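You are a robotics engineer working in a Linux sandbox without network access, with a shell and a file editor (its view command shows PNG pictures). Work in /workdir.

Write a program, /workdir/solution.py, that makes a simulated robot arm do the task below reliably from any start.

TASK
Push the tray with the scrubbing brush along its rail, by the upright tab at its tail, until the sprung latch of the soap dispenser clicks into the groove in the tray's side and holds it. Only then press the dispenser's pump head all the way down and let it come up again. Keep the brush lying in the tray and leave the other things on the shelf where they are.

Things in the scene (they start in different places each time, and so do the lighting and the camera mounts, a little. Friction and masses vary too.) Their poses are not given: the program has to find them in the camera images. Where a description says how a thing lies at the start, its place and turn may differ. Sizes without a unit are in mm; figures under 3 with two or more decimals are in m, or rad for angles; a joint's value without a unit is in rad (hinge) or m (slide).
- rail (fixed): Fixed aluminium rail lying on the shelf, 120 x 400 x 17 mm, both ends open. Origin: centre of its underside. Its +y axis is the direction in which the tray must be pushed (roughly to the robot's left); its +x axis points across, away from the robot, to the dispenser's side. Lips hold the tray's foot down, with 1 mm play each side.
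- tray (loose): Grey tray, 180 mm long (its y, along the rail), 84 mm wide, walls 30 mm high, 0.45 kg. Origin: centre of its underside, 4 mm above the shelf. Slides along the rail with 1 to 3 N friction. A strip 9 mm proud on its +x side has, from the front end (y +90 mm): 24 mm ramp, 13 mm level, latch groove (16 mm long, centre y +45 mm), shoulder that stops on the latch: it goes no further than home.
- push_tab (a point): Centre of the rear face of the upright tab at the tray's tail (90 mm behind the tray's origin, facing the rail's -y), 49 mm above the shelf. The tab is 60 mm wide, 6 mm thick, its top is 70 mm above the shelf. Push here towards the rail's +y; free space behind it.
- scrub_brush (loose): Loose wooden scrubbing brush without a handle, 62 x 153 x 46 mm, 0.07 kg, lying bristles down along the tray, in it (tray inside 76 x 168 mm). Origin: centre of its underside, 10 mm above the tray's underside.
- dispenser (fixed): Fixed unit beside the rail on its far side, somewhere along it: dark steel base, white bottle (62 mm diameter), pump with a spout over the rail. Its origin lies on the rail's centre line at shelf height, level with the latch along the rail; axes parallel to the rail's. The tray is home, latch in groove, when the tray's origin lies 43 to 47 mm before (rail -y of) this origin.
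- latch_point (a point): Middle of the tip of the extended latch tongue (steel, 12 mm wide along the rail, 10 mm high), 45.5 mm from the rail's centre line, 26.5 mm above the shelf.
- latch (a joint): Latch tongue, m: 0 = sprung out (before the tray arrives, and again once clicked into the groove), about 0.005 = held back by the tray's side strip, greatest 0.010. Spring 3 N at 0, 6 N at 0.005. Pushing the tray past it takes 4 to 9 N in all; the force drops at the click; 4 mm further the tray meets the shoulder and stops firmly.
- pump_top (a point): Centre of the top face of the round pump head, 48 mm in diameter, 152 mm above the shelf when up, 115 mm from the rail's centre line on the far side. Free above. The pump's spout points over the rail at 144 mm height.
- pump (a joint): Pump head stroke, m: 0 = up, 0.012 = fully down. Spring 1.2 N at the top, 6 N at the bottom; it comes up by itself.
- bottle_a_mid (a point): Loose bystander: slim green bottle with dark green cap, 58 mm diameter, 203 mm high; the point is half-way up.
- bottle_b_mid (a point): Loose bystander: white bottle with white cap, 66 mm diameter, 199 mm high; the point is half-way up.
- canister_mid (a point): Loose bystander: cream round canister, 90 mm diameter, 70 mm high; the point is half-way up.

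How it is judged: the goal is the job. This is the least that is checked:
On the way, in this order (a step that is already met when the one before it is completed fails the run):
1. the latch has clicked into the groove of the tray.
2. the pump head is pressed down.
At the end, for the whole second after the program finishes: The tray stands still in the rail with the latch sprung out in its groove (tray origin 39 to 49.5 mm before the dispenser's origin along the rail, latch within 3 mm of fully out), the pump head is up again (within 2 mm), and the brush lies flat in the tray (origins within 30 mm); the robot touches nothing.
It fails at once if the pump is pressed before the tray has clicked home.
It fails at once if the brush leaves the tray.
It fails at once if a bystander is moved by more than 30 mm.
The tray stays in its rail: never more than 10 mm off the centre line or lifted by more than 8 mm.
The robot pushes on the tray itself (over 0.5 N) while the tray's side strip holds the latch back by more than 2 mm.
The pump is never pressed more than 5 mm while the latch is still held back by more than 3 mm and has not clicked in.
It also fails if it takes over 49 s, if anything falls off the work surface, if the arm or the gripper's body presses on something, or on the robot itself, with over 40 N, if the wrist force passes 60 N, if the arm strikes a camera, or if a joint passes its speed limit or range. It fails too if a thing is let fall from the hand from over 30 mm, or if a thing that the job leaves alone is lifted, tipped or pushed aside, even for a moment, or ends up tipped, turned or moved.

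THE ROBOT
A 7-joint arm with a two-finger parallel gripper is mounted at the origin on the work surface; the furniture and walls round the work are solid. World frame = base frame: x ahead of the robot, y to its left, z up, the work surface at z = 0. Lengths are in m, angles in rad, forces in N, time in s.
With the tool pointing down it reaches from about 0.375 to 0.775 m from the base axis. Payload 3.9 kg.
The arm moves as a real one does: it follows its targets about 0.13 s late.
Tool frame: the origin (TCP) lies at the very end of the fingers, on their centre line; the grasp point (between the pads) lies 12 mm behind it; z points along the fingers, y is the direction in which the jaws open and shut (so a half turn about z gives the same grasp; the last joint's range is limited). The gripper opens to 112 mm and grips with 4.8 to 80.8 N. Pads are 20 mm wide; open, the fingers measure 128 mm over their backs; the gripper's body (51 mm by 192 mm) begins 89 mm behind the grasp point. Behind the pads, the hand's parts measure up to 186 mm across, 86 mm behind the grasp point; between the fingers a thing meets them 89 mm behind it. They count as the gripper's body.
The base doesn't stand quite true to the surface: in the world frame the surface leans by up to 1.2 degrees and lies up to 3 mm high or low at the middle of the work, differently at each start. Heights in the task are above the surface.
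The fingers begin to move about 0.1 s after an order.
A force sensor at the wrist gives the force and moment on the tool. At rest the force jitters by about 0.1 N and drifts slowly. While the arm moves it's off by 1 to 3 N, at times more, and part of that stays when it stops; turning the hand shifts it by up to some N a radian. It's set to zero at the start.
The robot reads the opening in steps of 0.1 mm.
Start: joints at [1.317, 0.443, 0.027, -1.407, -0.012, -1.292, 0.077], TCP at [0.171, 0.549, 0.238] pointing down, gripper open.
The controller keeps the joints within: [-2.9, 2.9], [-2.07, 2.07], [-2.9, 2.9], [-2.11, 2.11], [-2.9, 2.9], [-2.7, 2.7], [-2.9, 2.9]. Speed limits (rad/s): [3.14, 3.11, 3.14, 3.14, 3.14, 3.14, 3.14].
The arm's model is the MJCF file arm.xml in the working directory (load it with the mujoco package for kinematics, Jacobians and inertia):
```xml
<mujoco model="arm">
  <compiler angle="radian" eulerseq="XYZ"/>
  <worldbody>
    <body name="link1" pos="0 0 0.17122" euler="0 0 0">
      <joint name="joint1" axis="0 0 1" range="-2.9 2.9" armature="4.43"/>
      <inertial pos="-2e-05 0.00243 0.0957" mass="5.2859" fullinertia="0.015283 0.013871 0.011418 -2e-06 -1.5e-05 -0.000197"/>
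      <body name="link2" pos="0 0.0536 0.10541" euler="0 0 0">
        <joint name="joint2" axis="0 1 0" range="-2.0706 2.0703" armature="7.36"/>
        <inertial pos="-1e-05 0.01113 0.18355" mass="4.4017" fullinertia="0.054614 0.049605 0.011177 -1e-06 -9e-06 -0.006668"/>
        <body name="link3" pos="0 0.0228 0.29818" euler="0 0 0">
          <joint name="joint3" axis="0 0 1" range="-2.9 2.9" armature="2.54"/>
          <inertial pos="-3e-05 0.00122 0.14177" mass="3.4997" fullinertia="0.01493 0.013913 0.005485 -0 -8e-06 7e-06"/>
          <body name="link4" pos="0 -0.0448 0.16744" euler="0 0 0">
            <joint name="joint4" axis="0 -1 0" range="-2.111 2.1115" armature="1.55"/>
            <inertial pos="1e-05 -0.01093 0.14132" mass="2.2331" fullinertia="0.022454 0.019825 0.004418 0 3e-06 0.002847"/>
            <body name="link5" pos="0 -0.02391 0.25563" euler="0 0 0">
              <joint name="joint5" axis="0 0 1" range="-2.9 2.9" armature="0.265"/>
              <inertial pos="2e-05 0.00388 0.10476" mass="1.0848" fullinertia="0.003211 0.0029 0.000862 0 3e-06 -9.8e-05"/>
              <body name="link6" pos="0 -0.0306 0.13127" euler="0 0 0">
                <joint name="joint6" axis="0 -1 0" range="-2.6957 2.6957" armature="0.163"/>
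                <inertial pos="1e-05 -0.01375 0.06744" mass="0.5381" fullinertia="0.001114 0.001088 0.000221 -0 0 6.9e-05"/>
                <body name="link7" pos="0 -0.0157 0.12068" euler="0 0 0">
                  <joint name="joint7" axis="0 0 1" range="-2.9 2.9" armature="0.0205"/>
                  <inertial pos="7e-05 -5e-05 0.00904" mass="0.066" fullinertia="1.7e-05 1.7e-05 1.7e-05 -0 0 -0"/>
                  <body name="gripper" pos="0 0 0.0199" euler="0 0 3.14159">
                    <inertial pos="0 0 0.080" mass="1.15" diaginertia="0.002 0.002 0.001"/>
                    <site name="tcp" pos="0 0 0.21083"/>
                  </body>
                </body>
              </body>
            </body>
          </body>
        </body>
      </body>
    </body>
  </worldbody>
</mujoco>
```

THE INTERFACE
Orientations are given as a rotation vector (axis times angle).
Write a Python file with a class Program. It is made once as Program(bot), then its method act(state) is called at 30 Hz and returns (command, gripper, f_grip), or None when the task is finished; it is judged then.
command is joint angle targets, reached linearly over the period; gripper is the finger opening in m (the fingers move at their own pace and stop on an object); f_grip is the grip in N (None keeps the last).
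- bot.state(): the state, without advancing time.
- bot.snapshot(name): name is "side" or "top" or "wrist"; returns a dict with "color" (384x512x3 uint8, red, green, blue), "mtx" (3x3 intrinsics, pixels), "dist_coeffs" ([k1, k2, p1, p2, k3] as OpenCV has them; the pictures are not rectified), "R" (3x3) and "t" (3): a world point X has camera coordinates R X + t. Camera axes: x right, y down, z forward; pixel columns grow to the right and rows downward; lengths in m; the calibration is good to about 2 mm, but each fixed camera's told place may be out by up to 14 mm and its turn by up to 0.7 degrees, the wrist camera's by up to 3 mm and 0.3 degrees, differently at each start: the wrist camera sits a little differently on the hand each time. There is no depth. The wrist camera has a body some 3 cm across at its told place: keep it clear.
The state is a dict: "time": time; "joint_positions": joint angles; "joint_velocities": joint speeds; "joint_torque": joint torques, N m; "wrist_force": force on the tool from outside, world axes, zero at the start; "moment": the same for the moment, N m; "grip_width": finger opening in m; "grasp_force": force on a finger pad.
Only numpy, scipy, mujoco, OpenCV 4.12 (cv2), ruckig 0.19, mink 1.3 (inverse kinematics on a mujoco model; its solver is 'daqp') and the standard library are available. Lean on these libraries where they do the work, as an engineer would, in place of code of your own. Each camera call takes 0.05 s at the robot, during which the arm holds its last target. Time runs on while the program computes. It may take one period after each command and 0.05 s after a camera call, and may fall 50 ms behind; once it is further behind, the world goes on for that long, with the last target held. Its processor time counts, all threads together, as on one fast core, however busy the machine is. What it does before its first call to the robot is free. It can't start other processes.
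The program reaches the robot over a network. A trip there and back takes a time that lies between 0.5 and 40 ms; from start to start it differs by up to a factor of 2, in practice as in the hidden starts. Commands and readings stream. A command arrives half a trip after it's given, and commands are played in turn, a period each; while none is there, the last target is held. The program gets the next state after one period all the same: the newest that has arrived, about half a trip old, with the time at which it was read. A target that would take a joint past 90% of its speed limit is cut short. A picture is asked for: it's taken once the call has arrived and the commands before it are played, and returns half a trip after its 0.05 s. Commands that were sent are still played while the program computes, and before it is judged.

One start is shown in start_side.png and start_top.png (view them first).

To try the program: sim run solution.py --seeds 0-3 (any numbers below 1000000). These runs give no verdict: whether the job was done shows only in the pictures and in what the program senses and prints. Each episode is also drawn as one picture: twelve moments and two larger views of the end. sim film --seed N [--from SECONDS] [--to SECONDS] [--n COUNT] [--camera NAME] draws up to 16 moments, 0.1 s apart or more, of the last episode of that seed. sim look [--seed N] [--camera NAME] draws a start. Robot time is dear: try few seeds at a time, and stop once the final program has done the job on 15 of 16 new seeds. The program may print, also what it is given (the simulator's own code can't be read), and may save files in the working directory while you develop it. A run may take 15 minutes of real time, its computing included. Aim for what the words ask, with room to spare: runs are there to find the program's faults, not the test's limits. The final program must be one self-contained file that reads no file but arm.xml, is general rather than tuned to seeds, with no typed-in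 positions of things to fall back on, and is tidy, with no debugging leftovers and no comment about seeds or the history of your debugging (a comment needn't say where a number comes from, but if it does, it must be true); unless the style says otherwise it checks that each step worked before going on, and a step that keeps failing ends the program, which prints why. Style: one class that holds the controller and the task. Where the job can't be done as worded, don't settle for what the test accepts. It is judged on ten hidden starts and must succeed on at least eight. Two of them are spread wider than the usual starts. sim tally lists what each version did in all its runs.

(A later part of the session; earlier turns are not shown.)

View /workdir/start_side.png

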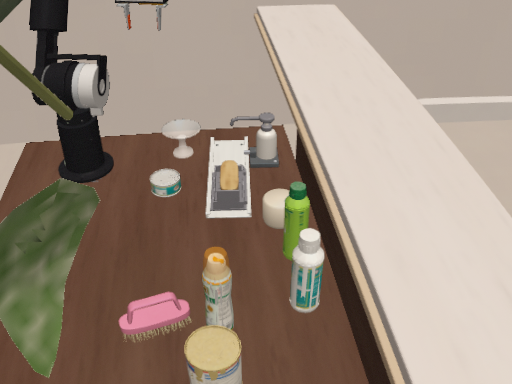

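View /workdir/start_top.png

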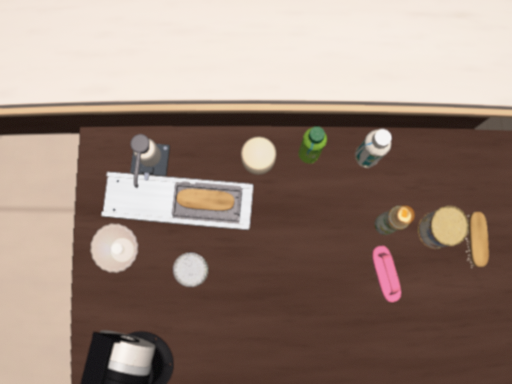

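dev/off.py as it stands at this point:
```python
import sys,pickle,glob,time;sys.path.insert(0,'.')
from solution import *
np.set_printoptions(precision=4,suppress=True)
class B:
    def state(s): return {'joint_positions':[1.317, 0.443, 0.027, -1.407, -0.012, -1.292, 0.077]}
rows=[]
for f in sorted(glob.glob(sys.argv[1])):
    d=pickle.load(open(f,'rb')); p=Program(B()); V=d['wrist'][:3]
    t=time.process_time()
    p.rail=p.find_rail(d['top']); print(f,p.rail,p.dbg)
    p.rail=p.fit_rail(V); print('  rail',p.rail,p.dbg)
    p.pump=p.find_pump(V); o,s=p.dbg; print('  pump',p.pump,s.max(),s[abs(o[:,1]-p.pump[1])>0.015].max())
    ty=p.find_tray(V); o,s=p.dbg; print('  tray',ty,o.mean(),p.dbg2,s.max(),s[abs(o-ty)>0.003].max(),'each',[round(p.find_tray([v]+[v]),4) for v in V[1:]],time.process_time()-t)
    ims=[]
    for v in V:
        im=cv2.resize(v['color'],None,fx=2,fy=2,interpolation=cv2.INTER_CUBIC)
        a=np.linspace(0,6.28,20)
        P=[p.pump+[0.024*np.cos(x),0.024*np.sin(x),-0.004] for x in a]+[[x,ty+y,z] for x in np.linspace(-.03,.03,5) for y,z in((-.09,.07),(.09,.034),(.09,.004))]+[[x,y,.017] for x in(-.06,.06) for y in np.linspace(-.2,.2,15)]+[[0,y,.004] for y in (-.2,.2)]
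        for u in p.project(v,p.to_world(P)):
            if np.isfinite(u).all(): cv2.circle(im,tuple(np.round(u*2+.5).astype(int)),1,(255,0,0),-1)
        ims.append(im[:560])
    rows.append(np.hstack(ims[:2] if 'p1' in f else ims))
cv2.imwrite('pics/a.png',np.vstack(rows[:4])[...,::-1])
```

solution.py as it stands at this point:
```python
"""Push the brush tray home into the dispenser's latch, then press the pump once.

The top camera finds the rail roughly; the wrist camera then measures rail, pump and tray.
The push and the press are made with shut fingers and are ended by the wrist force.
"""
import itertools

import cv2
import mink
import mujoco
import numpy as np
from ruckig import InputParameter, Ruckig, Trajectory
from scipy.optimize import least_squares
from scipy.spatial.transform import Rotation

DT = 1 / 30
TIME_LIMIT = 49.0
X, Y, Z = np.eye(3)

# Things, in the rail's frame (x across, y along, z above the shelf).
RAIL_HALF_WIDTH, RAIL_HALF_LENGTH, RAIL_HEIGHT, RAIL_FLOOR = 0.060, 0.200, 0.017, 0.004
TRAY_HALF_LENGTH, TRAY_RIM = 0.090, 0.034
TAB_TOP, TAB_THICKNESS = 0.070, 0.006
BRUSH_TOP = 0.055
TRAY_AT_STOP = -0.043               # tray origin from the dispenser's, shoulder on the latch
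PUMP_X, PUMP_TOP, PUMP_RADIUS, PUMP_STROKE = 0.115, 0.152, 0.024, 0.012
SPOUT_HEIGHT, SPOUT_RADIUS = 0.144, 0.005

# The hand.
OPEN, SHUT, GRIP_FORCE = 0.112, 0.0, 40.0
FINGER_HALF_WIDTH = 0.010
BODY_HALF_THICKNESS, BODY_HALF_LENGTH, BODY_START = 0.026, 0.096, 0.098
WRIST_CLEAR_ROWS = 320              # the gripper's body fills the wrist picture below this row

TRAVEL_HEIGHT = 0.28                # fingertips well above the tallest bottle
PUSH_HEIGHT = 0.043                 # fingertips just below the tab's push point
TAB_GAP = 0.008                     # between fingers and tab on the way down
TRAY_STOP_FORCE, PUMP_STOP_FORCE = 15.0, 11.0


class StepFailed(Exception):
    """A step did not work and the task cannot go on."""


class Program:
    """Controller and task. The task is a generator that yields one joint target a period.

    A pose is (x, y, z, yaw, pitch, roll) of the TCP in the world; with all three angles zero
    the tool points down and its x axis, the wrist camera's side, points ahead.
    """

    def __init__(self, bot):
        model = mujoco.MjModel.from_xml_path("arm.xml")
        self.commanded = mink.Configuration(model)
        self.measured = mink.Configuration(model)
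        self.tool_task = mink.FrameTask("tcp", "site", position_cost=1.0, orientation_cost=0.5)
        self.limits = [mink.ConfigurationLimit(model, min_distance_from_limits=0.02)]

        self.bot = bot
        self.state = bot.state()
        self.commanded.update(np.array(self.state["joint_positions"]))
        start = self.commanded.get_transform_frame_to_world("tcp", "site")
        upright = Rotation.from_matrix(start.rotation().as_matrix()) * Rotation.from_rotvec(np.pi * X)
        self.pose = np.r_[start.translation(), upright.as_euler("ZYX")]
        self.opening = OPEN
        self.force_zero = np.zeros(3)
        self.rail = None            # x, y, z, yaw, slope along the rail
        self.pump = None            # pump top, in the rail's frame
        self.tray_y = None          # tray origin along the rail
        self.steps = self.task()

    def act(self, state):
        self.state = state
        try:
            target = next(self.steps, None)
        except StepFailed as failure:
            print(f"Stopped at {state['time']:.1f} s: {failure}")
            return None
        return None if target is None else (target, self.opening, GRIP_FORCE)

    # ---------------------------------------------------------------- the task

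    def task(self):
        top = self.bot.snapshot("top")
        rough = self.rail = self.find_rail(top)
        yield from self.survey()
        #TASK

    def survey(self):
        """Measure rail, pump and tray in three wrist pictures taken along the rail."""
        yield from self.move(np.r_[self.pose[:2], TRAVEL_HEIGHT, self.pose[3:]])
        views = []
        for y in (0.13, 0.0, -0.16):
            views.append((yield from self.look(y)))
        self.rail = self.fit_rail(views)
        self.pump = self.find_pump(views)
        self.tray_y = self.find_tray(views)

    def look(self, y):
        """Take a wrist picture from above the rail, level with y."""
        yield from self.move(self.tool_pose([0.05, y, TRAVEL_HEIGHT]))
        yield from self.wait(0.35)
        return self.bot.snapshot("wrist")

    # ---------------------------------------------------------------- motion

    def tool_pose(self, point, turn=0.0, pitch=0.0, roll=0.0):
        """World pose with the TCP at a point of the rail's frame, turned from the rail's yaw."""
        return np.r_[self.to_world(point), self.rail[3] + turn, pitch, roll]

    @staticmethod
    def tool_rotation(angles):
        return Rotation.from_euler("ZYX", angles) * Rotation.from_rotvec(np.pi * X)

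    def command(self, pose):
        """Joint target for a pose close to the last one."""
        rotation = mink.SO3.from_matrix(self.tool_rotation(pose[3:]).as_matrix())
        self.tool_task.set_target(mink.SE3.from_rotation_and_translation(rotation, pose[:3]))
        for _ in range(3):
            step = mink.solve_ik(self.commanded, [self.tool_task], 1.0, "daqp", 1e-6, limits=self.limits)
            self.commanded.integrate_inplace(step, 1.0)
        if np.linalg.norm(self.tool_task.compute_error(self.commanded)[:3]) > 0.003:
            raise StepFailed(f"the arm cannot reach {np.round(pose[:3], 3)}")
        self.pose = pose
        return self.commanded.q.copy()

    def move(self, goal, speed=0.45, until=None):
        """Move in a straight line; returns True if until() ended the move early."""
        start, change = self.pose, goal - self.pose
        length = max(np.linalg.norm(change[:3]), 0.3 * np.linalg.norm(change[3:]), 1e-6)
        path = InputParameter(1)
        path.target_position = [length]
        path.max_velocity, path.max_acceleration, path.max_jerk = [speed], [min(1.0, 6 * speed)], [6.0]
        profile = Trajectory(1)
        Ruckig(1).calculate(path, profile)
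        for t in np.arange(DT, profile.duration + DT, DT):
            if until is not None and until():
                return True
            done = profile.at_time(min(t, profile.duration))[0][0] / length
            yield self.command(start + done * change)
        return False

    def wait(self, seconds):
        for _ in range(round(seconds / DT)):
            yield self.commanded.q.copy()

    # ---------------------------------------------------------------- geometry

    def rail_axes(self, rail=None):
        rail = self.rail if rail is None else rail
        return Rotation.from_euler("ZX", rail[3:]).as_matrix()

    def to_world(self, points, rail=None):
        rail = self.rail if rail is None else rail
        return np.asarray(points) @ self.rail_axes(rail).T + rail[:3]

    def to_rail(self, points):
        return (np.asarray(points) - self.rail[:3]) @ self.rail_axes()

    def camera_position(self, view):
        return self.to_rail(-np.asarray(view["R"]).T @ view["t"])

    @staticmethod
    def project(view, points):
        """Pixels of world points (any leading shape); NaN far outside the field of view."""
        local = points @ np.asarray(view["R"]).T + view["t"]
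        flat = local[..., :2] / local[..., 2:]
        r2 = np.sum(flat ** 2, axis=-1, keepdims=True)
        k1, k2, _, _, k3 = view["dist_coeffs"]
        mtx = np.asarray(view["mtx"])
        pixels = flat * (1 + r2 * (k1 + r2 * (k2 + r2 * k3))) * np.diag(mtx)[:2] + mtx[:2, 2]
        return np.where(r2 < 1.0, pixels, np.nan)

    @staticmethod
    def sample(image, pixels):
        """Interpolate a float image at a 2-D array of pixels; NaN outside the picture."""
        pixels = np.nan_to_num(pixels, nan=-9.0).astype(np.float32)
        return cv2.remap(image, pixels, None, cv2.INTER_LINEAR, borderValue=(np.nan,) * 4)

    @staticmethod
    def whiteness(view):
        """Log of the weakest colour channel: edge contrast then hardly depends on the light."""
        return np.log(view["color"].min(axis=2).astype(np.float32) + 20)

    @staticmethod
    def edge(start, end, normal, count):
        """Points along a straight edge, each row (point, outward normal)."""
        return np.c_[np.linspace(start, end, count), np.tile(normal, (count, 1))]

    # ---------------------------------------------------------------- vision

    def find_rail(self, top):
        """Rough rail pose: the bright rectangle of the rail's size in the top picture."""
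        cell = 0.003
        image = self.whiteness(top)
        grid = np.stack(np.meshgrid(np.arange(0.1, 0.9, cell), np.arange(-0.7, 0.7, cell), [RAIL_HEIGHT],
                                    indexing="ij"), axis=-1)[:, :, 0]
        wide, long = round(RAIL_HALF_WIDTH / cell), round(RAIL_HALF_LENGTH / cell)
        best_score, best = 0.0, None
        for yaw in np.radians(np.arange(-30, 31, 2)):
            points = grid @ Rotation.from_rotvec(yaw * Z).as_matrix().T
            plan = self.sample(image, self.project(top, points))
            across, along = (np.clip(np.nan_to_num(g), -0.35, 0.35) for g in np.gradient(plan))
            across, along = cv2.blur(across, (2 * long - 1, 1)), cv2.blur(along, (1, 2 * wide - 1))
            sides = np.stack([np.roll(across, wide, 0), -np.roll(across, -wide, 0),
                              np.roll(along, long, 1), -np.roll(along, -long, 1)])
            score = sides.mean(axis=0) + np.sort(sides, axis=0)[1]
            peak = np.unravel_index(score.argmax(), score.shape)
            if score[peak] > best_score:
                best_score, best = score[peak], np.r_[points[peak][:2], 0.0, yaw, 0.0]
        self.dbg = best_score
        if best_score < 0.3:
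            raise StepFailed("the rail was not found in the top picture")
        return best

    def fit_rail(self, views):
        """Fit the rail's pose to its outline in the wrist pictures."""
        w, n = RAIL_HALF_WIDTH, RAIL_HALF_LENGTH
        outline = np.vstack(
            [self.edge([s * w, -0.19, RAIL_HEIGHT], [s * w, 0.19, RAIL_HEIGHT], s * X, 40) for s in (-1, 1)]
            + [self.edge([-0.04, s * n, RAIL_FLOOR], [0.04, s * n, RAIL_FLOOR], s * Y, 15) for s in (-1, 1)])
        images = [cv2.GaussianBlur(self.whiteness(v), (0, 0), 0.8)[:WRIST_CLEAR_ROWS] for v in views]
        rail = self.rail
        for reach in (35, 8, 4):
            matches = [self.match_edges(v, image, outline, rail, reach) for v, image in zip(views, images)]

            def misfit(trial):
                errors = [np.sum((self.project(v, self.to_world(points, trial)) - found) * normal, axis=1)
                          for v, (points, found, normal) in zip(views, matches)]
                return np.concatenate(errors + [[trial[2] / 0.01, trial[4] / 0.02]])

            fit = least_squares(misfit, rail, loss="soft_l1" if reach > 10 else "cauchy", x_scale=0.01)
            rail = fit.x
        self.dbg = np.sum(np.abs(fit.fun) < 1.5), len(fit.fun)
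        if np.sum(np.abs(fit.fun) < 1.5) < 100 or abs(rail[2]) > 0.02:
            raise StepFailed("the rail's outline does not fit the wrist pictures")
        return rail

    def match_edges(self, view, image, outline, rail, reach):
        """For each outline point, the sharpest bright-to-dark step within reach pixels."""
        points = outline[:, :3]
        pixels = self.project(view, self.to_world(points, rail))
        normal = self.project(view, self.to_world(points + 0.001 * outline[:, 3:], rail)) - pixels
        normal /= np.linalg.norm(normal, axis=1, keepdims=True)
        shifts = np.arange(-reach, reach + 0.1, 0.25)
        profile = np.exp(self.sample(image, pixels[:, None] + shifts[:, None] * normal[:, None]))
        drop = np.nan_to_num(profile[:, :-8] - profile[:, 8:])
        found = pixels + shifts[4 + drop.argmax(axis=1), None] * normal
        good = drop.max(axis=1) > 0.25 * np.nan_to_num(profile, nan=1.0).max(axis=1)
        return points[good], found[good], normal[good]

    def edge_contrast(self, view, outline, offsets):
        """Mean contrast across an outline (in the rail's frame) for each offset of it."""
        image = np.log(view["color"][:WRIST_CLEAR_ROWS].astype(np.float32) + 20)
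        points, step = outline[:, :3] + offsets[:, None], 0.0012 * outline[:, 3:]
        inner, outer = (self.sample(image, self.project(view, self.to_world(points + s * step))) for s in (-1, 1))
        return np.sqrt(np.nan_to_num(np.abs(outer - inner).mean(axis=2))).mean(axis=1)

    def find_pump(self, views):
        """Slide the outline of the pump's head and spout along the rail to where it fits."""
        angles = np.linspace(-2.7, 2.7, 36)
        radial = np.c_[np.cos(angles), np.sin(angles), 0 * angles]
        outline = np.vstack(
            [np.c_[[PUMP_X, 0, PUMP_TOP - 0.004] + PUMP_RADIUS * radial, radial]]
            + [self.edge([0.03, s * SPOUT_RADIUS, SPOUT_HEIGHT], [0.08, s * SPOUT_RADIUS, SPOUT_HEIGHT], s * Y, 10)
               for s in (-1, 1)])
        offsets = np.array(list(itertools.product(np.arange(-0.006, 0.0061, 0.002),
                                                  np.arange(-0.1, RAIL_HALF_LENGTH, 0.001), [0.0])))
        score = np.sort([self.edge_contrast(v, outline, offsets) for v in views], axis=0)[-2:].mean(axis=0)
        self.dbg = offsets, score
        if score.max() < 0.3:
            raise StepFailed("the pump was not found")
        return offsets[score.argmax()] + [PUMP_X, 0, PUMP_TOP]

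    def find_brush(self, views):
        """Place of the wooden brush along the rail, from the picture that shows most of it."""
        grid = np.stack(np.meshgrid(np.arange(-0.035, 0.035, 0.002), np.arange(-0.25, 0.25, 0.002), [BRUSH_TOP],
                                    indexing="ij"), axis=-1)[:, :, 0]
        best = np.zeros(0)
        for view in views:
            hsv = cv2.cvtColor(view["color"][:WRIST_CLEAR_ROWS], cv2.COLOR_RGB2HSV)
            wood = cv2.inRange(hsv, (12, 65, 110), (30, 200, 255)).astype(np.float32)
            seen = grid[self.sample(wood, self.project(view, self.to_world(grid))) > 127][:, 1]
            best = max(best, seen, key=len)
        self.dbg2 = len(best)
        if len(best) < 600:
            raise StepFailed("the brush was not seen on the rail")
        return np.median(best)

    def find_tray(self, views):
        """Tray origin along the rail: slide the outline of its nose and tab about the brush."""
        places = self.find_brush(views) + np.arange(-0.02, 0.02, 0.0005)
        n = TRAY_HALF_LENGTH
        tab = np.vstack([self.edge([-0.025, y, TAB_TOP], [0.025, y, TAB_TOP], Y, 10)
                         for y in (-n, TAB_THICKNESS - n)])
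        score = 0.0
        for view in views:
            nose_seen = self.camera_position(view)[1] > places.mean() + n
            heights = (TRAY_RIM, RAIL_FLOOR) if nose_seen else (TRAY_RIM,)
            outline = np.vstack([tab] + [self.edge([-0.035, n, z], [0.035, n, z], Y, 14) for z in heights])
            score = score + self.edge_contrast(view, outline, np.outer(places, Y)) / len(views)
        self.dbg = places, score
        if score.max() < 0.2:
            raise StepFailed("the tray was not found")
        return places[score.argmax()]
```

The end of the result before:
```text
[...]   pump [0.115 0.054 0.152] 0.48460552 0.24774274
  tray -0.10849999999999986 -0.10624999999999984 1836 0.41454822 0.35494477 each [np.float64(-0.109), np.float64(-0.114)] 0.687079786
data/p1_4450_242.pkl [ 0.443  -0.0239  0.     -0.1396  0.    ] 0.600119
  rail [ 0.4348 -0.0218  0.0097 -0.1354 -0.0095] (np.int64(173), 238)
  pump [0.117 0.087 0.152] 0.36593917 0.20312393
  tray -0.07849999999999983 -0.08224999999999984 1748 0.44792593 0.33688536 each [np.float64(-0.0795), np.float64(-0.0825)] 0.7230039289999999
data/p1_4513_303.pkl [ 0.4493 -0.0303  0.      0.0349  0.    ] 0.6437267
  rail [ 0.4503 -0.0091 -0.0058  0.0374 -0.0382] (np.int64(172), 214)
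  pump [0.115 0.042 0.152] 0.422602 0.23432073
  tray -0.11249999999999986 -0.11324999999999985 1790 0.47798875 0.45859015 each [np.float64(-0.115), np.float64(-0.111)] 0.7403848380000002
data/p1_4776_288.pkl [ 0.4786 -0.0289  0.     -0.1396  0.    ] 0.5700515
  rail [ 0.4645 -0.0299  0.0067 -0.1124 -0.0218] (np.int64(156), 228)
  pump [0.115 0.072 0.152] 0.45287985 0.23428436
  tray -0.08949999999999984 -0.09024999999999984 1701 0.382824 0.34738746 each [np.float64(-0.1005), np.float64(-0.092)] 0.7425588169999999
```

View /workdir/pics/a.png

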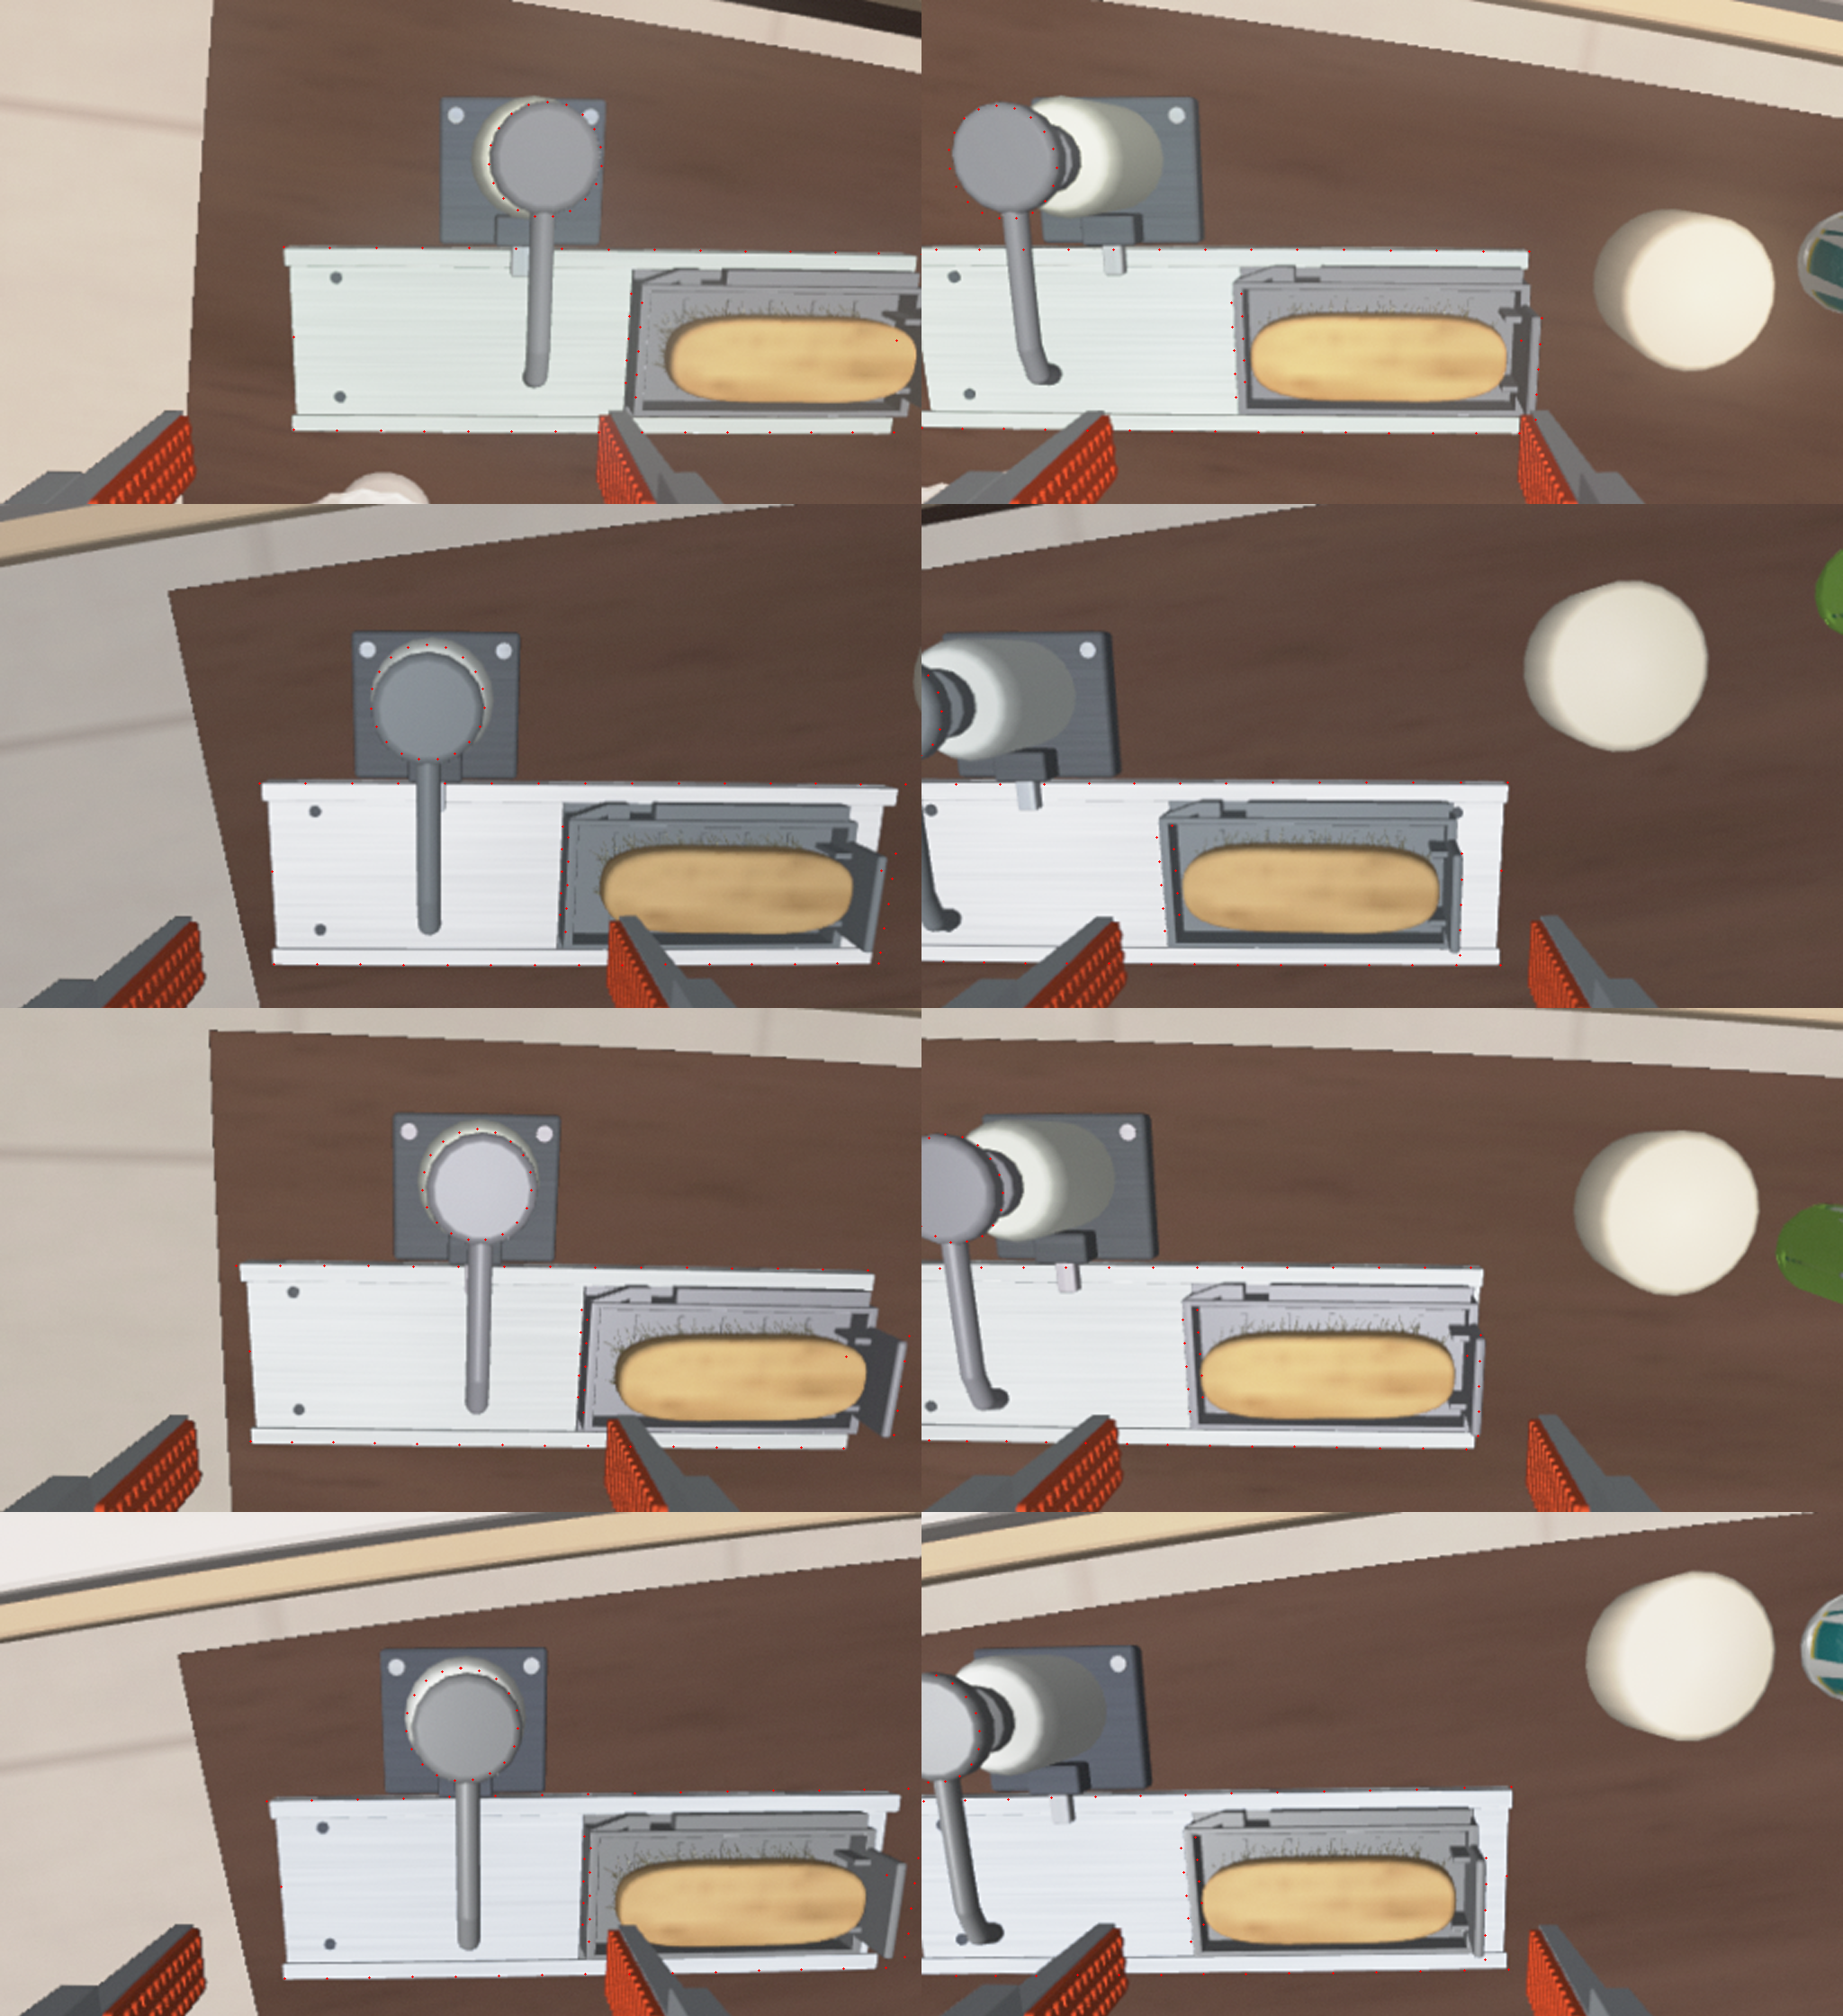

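```bash
cd /workdir; python - <<'E'
s=open('solution.py').read()
a=s.index('    def fit_rail'); b=s.index('    def match_edges')
s=s[:a]+'''    def fit_rail(self, views):
        """Fit the rail's pose and the wrist camera's mounting error to the rail's outline.

        The pictures must be taken at two turns of the hand to tell the one from the other.
        """
        w, n, h = RAIL_HALF_WIDTH, RAIL_HALF_LENGTH, RAIL_HEIGHT
        outline = np.vstack(
            [self.edge([s * w, -0.19, h], [s * w, 0.19, h], s * X, 40) for s in (-1, 1)]
            + [self.edge([-0.04, s * n, RAIL_FLOOR], [0.04, s * n, RAIL_FLOOR], s * Y, 12) for s in (-1, 1)]
            + [self.edge([lip * 0.052, s * n, h], [lip * 0.057, s * n, h], s * Y, 4)
               for s in (-1, 1) for lip in (-1, 1)])
        images = [cv2.GaussianBlur(v["color"][:WRIST_CLEAR_ROWS].min(axis=2).astype(np.float32), (0, 0), 0.8)
                  for v in views]
        spread = np.r_[np.inf, np.inf, 0.01, np.inf, 0.02, [0.002] * 3, [0.003] * 3]
        guess = np.r_[self.rail, np.zeros(6)]
        for reach in (35, 10, 4):
            matches = [self.match_edges(self.remount(v, guess[5:]), image, outline, guess[:5], reach)
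                       for v, image in zip(views, images)]

            def misfit(trial):
                errors = [(self.project(self.remount(v, trial[5:]), self.to_world(points, trial[:5])) - found) * normal
                          for v, (points, found, normal) in zip(views, matches)]
                return np.r_[np.vstack(errors).sum(axis=1), trial / spread]

            fit = least_squares(misfit, guess, loss="soft_l1" if reach > 10 else "cauchy", x_scale=0.01,
                                ftol=1e-4, max_nfev=30)
            guess = fit.x
        self.dbg = np.sum(np.abs(fit.fun) < 1.0), len(fit.fun)
        if np.sum(np.abs(fit.fun) < 1.0) < 120 or abs(guess[2]) > 0.02:
            raise StepFailed("the rail's outline does not fit the wrist pictures")
        return guess[:5], guess[5:]

'''+s[b:]
s=s.replace("profile = np.exp(self.sample(image, pixels[:, None] + shifts[:, None] * normal[:, None]))","profile = self.sample(image, pixels[:, None] + shifts[:, None] * normal[:, None])")
s=s.replace('''    @staticmethod
    def project(''','''    @staticmethod
    def remount(view, mount):
        """The view with its camera shifted and turned by the six small numbers in mount."""
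        turn = cv2.Rodrigues(mount[3:])[0]
        return {**view, "R": turn @ view["R"], "t": turn @ view["t"] + mount[:3]}

    @staticmethod
    def project(''')
a=s.index('    @staticmethod\n    def whiteness'); b=s.index('    @staticmethod\n    def edge(')
s=s[:a]+s[b:]
s=s.replace("image = self.whiteness(top)",'image = np.log(top["color"].min(axis=2).astype(np.float32) + 20)')
open('solution.py','w').write(s)
s=open('dev/off.py').read()
s=s.replace("p.rail=p.fit_rail(V); print('  rail',p.rail,p.dbg)","p.rail,m=p.fit_rail(V); V=[p.remount(v,m) for v in V]; print('  rail',p.rail,m,p.dbg)")
s=s.replace("[round(p.find_tray([v]+[v]),4) for v in V[1:]]","np.array([p.find_tray([v]) for v in V[1:]])")
open('dev/off.py','w').write(s)
E
python dev/off.py 'data/p1_*'
```

View /workdir/pics/a.png

```text
data/p1_4370_487.pkl [ 0.438  -0.0485  0.      0.1396  0.    ] 0.6001694
  rail [ 0.4484 -0.0631  0.0004  0.1384  0.0036] [ 0.0003 -0.0004 -0.0001 -0.0069 -0.0076  0.0065] (np.int64(240), 260)
  pump [0.115 0.055 0.152] 0.5015415 0.24106964
  tray -0.10899999999999986 -0.10824999999999985 1860 0.4676039 0.38565677 each [-0.109  -0.1155] 0.672644665
data/p1_4450_242.pkl [ 0.443  -0.0239  0.     -0.1396  0.    ] 0.600119
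  rail [ 0.4361 -0.0239  0.0062 -0.1403  0.0124] [ 0.0039  0.003   0.0001 -0.0002 -0.0109  0.0062] (np.int64(255), 261)
  pump [0.115 0.093 0.152] 0.34669 0.2112242
  tray -0.07749999999999983 -0.08024999999999984 1768 0.5686649 0.36524197 each [-0.0775 -0.077 ] 0.6736565820000002
data/p1_4513_303.pkl [ 0.4493 -0.0303  0.      0.0349  0.    ] 0.6437267
  rail [ 0.4535 -0.016  -0.001   0.0257  0.0147] [-0.0001  0.0089  0.0002  0.0143 -0.0024  0.0072] (np.int64(232), 241)
  pump [0.117 0.055 0.152] 0.45268494 0.2338951
  tray -0.10549999999999986 -0.10624999999999984 1773 0.5955281 0.42151794 each [-0.106  -0.1045] 0.7001542590000001
data/p1_4776_288.pkl [ 0.4786 -0.0289  0.     -0.1396  0.    ] 0.5700515
  rail [ 0.466  -0.0309  0.0018 -0.1204  0.02  ] [ 0.0008  0.004   0.0001  0.0009 -0.0008  0.0106] (np.int64(260), 265)
  pump [0.115 0.079 0.152] 0.44100922 0.22094995
  tray -0.08699999999999984 -0.08624999999999984 1780 0.54864615 0.3957508 each [-0.093 -0.087] 0.682235914
```

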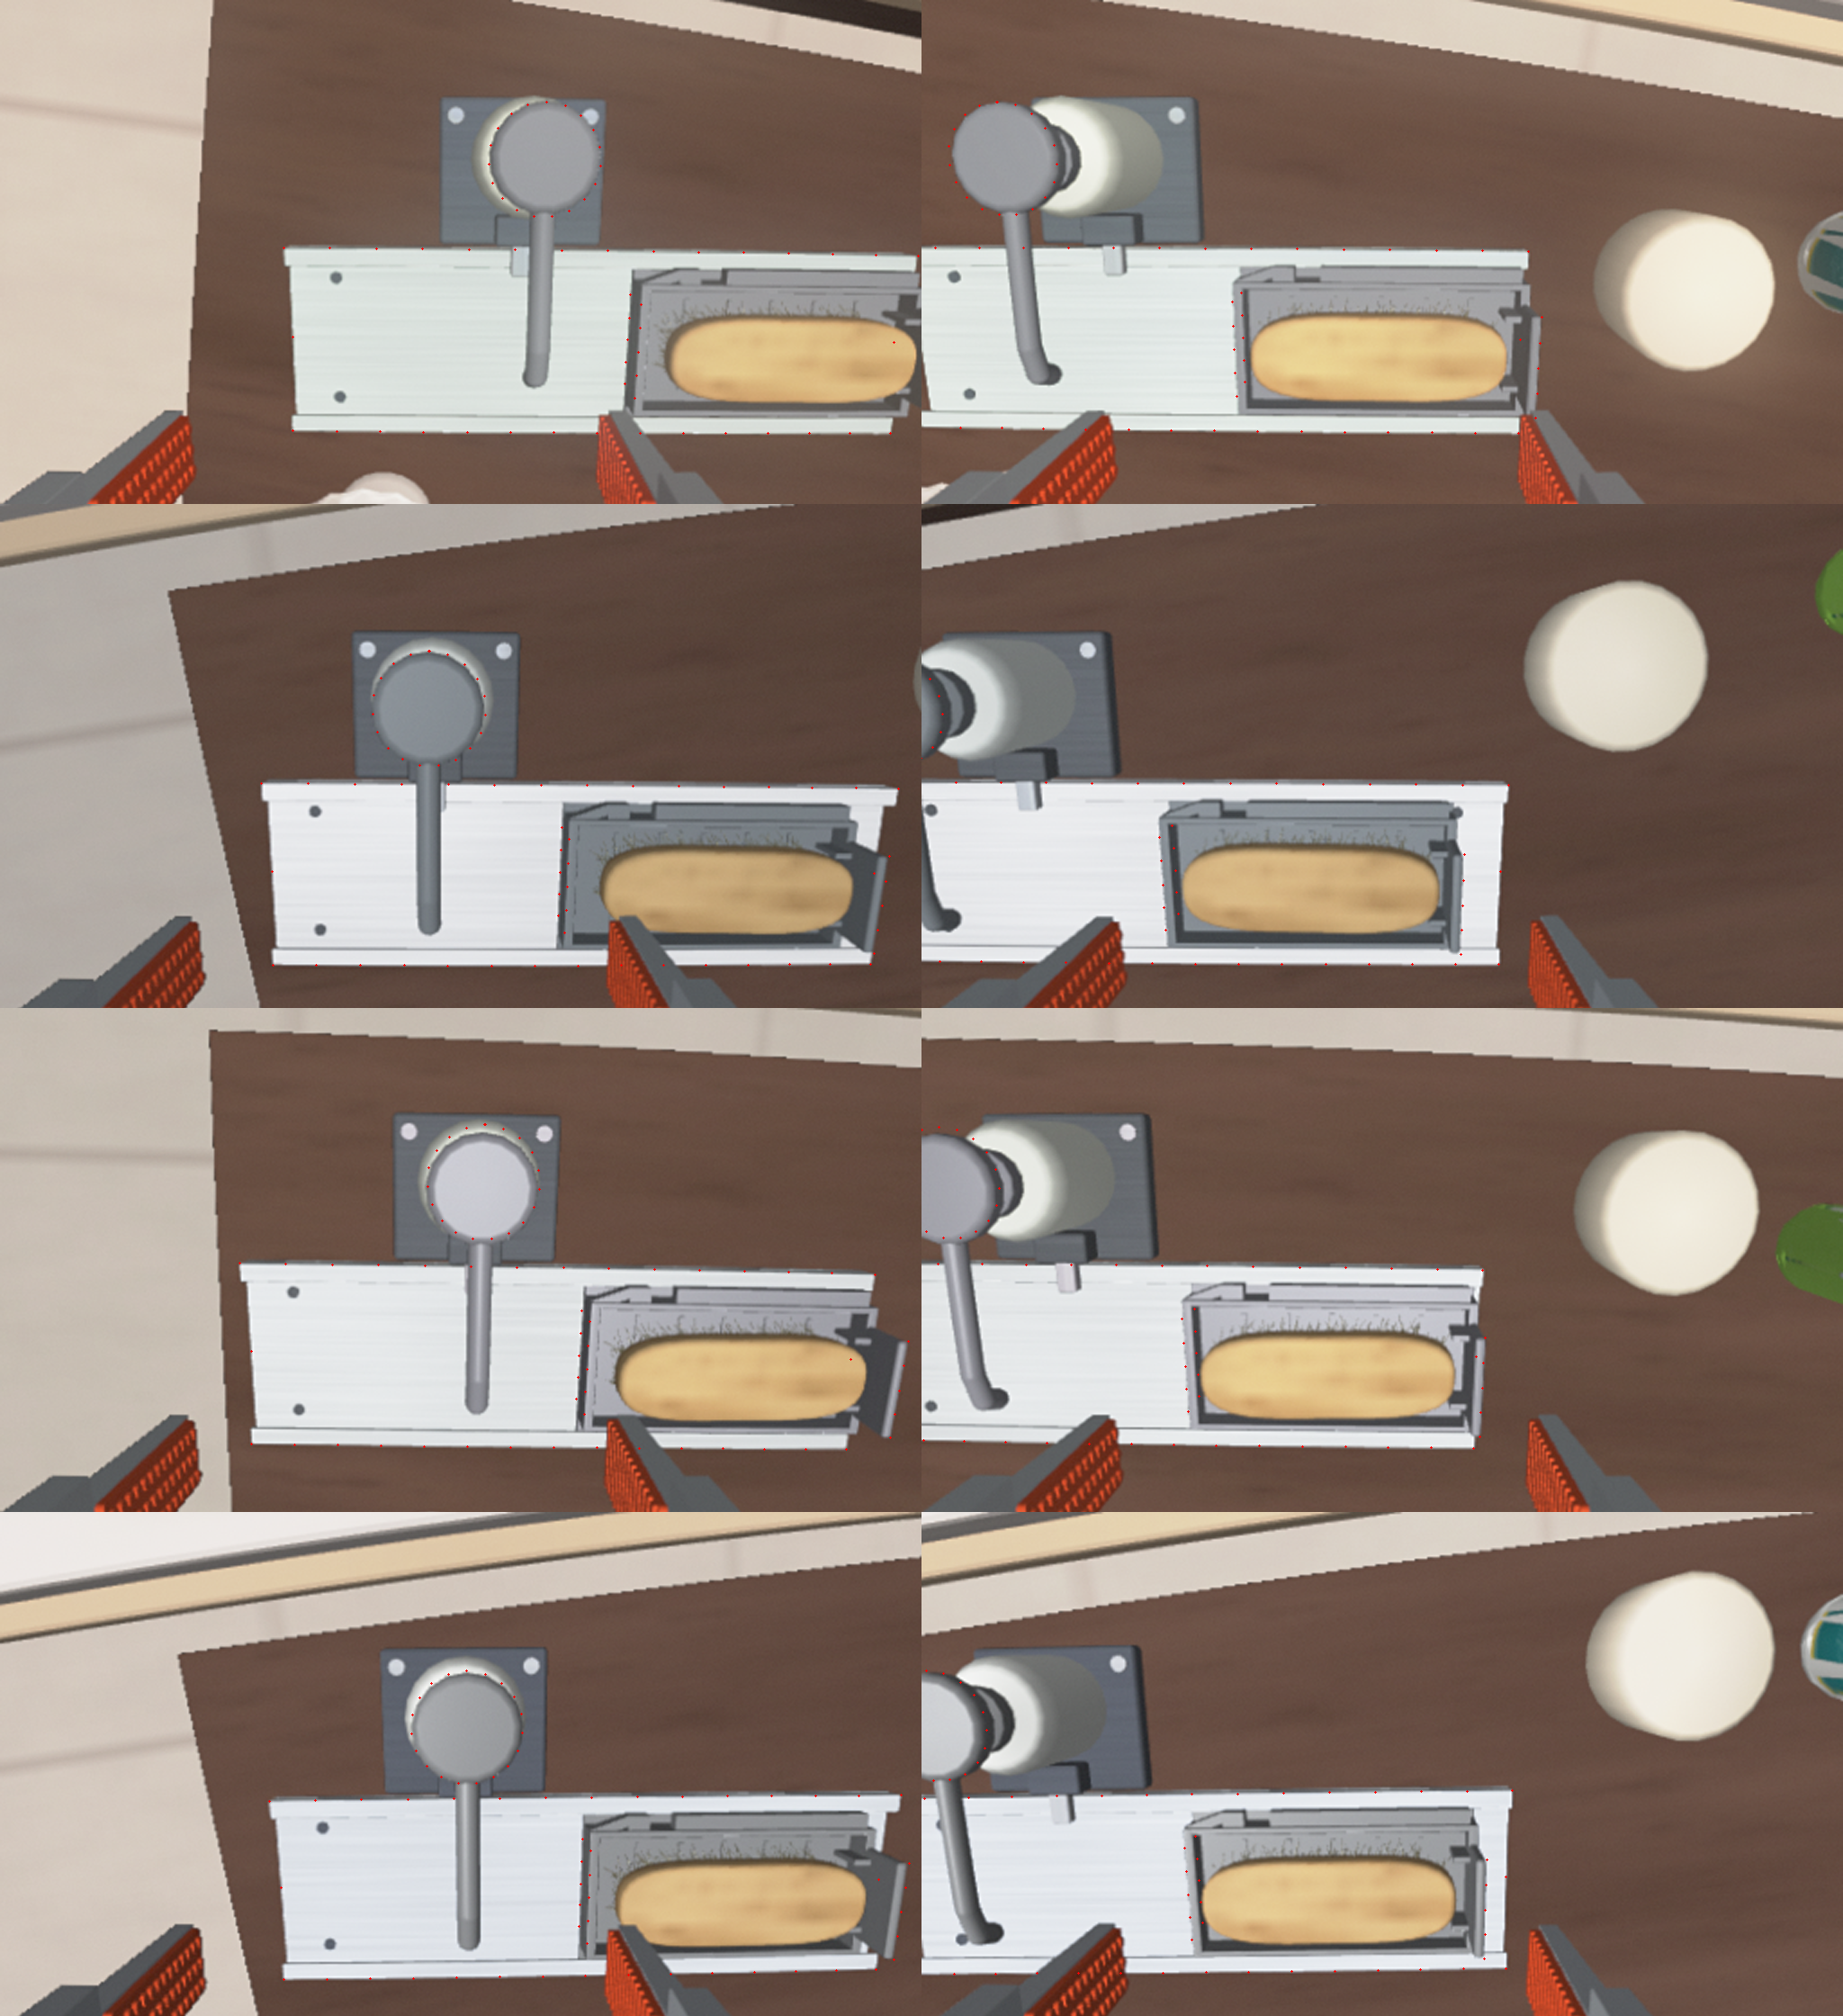

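```bash
cd /workdir; python - <<'E'
s=open('solution.py').read()
a=s.index('    def task(self)'); b=s.index('    # ---------------------------------------------------------------- motion')
s=s[:a]+'''    def task(self):
        top = self.bot.snapshot("top")
        rough = self.rail = self.find_rail(top)
        yield from self.survey()
        yield from self.push_tray()
        yield from self.check_tray()
        yield from self.press_pump()

    def survey(self):
        """Measure rail, pump and tray in three wrist pictures taken along the rail."""
        yield from self.move(np.r_[self.pose[:2], TRAVEL_HEIGHT, self.pose[3:]])
        views = [(yield from self.look(0.05, 0.12)), (yield from self.look(0.05, -0.06))]
        self.opening = SHUT
        views.append((yield from self.look(0.0, -0.18, ACROSS)))
        self.rail, self.mount = self.fit_rail(views)
        views = [self.remount(view, self.mount) for view in views]
        self.pump = self.find_pump(views)
        self.tray_y = self.find_tray(views)

    def look(self, x, y, turn=0.0):
        """Take a wrist picture with the hand high above a place on the rail."""
        yield from self.move(self.tool_pose([x, y, TRAVEL_HEIGHT], turn))
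        yield from self.wait(0.35)
        return self.remount(self.bot.snapshot("wrist"), self.mount)

    def push_tray(self):
        def behind(tray_y, z=PUSH_HEIGHT):
            return self.tool_pose([0.0, tray_y - TRAY_HALF_LENGTH - FINGER_HALF_WIDTH, z], ACROSS)
        start, home = self.tray_y - TAB_GAP, self.pump[1] + TRAY_AT_STOP
        self.mark = 'hover'
        yield from self.move(behind(start, TRAVEL_HEIGHT))
        yield from self.move(behind(start, TAB_TOP + 0.012), 0.25)
        yield from self.tare()
        self.bot.snapshot("wrist")
        self.mark = 'down'
        yield from self.move(behind(start), 0.02, lambda: np.linalg.norm(self.force()) > 4)
        yield from self.tare()
        self.mark = 'push'
        stopped = lambda: -self.force()[1] > TRAY_STOP_FORCE
        for y, speed in ((start + 0.016, 0.01), (home - 0.012, 0.03), (home + 0.010, 0.005)):
            if (yield from self.move(behind(y), speed, stopped)):
                break
        self.mark = 'back'
        here = self.tip()[1] + TRAY_HALF_LENGTH + FINGER_HALF_WIDTH
        print('stop err', here - home)
        yield from self.move(behind(here - 0.012), 0.05)
        self.mark = 'up'
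        yield from self.move(behind(here - 0.012, TRAVEL_HEIGHT))

    def check_tray(self):
        view = yield from self.look(0.05, self.pump[1] - 0.06)
        print('tray', self.find_tray([view]) - self.find_pump([view])[1])

    def press_pump(self):
        yield from self.move(self.tool_pose([*self.pump[:2], TRAVEL_HEIGHT]))
        yield from self.move(self.tool_pose(self.pump + 0.012 * Z), 0.25)
        yield from self.tare()
        self.mark = 'press'
        yield from self.move(self.tool_pose(self.pump - 0.022 * Z), 0.006, lambda: self.force()[2] > PUMP_STOP_FORCE)
        self.mark = 'hold'
        yield from self.wait(0.3)
        self.mark = 'release'
        yield from self.move(self.tool_pose(self.pump + 0.008 * Z), 0.012)
        self.mark = 'end'
        yield from self.move(self.tool_pose(self.pump + 0.06 * Z))
        yield from self.wait(0.3)

    # ---------------------------------------------------------------- sensing

    def tip(self):
        """Measured TCP in the rail's frame."""
        self.measured.update(np.array(self.state["joint_positions"]))
        return self.to_rail(self.measured.get_transform_frame_to_world("tcp", "site").translation())

    def force(self):
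        """Force on the tool since the last tare, in the rail's axes."""
        return (self.state["wrist_force"] - self.force_zero) @ self.rail_axes()

    def tare(self):
        """Let the arm settle, then take the force reading as zero."""
        yield from self.wait(0.25)
        readings = []
        for target in self.wait(0.15):
            yield target
            readings.append(self.state["wrist_force"])
        self.force_zero = np.mean(readings, axis=0)

'''+s[b:]
s=s.replace("        self.pump = None ","        self.mount = np.zeros(6)    # correction to the wrist camera's told pose\n        self.pump = None ")
s=s.replace("WRIST_CLEAR_ROWS = 320","ACROSS = np.pi / 2                  # hand turned so that its body lies across the rail\nWRIST_CLEAR_ROWS = 320")
s=s.replace('''                return np.r_[np.vstack(errors).sum(axis=1), trial / spread]

            fit = least_squares(misfit, guess, loss="soft_l1" if reach > 10 else "cauchy", x_scale=0.01,
                                ftol=1e-4, max_nfev=30)
''','''                errors = np.vstack(errors).sum(axis=1) / scale
                return np.r_[scale * np.sign(errors) * np.sqrt(np.log1p(errors ** 2)), trial / spread]

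            fit = least_squares(misfit, guess, x_scale=0.01, ftol=1e-4, max_nfev=30)
''').replace("for reach in (35, 10, 4):","for reach, scale in ((35, 8.0), (10, 2.0), (4, 1.0)):")
open('solution.py','w').write(s)
E
cat > dev/wrap_tail.py <<'E'

import pickle as _pk
_P=Program
class _Bot:
    def __init__(s,b): s.b=b; s.shots=[]
    def state(s): return s.b.state()
    def snapshot(s,n):
        v=s.b.snapshot(n); s.shots.append((n,v)); return v
class Program(_P):
    def __init__(s,bot):
        s.mark=''; s.log=[]; super().__init__(_Bot(bot))
    def act(s,st):
        r=super().act(st)
        if s.pump is not None: s.log.append((s.mark,st['time'],s.tip(),s.force(),s.to_rail(s.pose[:3]),st['moment']))
        if r is None:
            name=f'{TAG}_{abs(s.rail[0]*1e4):.0f}_{abs(s.rail[1]*1e4):.0f}' if s.rail is not None else TAG+'_none'
            np.set_printoptions(precision=4,suppress=True)
            print(name,'rail',s.rail,'mount',s.mount,'pump',s.pump)
            _pk.dump(dict(top=s.bot.shots[0][1],wrist=[v for n,v in s.bot.shots if n=='wrist'],log=s.log,rail=s.rail,pump=s.pump,tray=s.tray_y,mount=s.mount),open(f'data/{name}.pkl','wb'))
        return r
E
cat > dev/go.sh <<'E'
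#!/bin/bash
# go.sh TAG SEEDS [extra]
(cat solution.py; echo "TAG='$1'"; cat dev/wrap_tail.py $3) > dev/logged.py; sim run dev/logged.py --seeds $2
E
chmod +x dev/go.sh; python dev/off.py 'data/p1_*' | grep rail; dev/go.sh r1 2-3; python -c "import matplotlib"
```

```text
  rail [ 0.4486 -0.063   0.0009  0.1369  0.0072] [-0.0013  0.0012  0.0003 -0.0036 -0.0042  0.0058] (np.int64(245), 257)
  rail [ 0.4365 -0.0237  0.0062 -0.1424  0.0187] [ 0.0008  0.0026  0.0004 -0.0017 -0.0038  0.0055] (np.int64(257), 261)
  rail [ 0.4535 -0.0159 -0.0008  0.0259  0.0124] [-0.0003  0.0028  0.0008  0.0015 -0.0021  0.0066] (np.int64(235), 241)
  rail [ 0.4661 -0.0308  0.0023 -0.121   0.0186] [ 0.001   0.0031  0.0007 -0.0008 -0.0008  0.0094] (np.int64(260), 265)
seed 2: ran (34.99 s, 0.57 s of it while the program computed)
  peaks (forces smoothed over 0.04 s; joint_speed as a share of its limit): {'wrist_N': 16.75, 'joint_speed': 0.53}
  printed:
    stop err -0.0011662373318258937
    tray -0.04749999999999989
    r1_4661_306 rail [ 0.4661 -0.0306  0.0024 -0.1201  0.0148] mount [ 0.0012  0.0033  0.0007 -0.0007 -0.0015  0.009 ] pump [0.115 0.078 0.152]
seed 3: ran (34.72 s, 0.58 s of it while the program computed)
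  peaks (forces smoothed over 0.04 s; joint_speed as a share of its limit): {'wrist_N': 16.37, 'joint_speed': 0.53}
  printed:
    stop err -0.00039990898108013297
    tray -0.042499999999999885
    r1_4535_157 rail [ 0.4535 -0.0157 -0.0007  0.0269  0.0105] mount [ 0.0001  0.0029  0.0008  0.0018 -0.0032  0.007 ] pump [0.113 0.054 0.152]
seed 2 drawn, picture: /workdir/pics/film_14_2.png
seed 3 drawn, picture: /workdir/pics/film_14_3.png
2 run
Traceback (most recent call last):
  File "<string>", line 1, in <module>
    import matplotlib
ModuleNotFoundError: No module named 'matplotlib'
```

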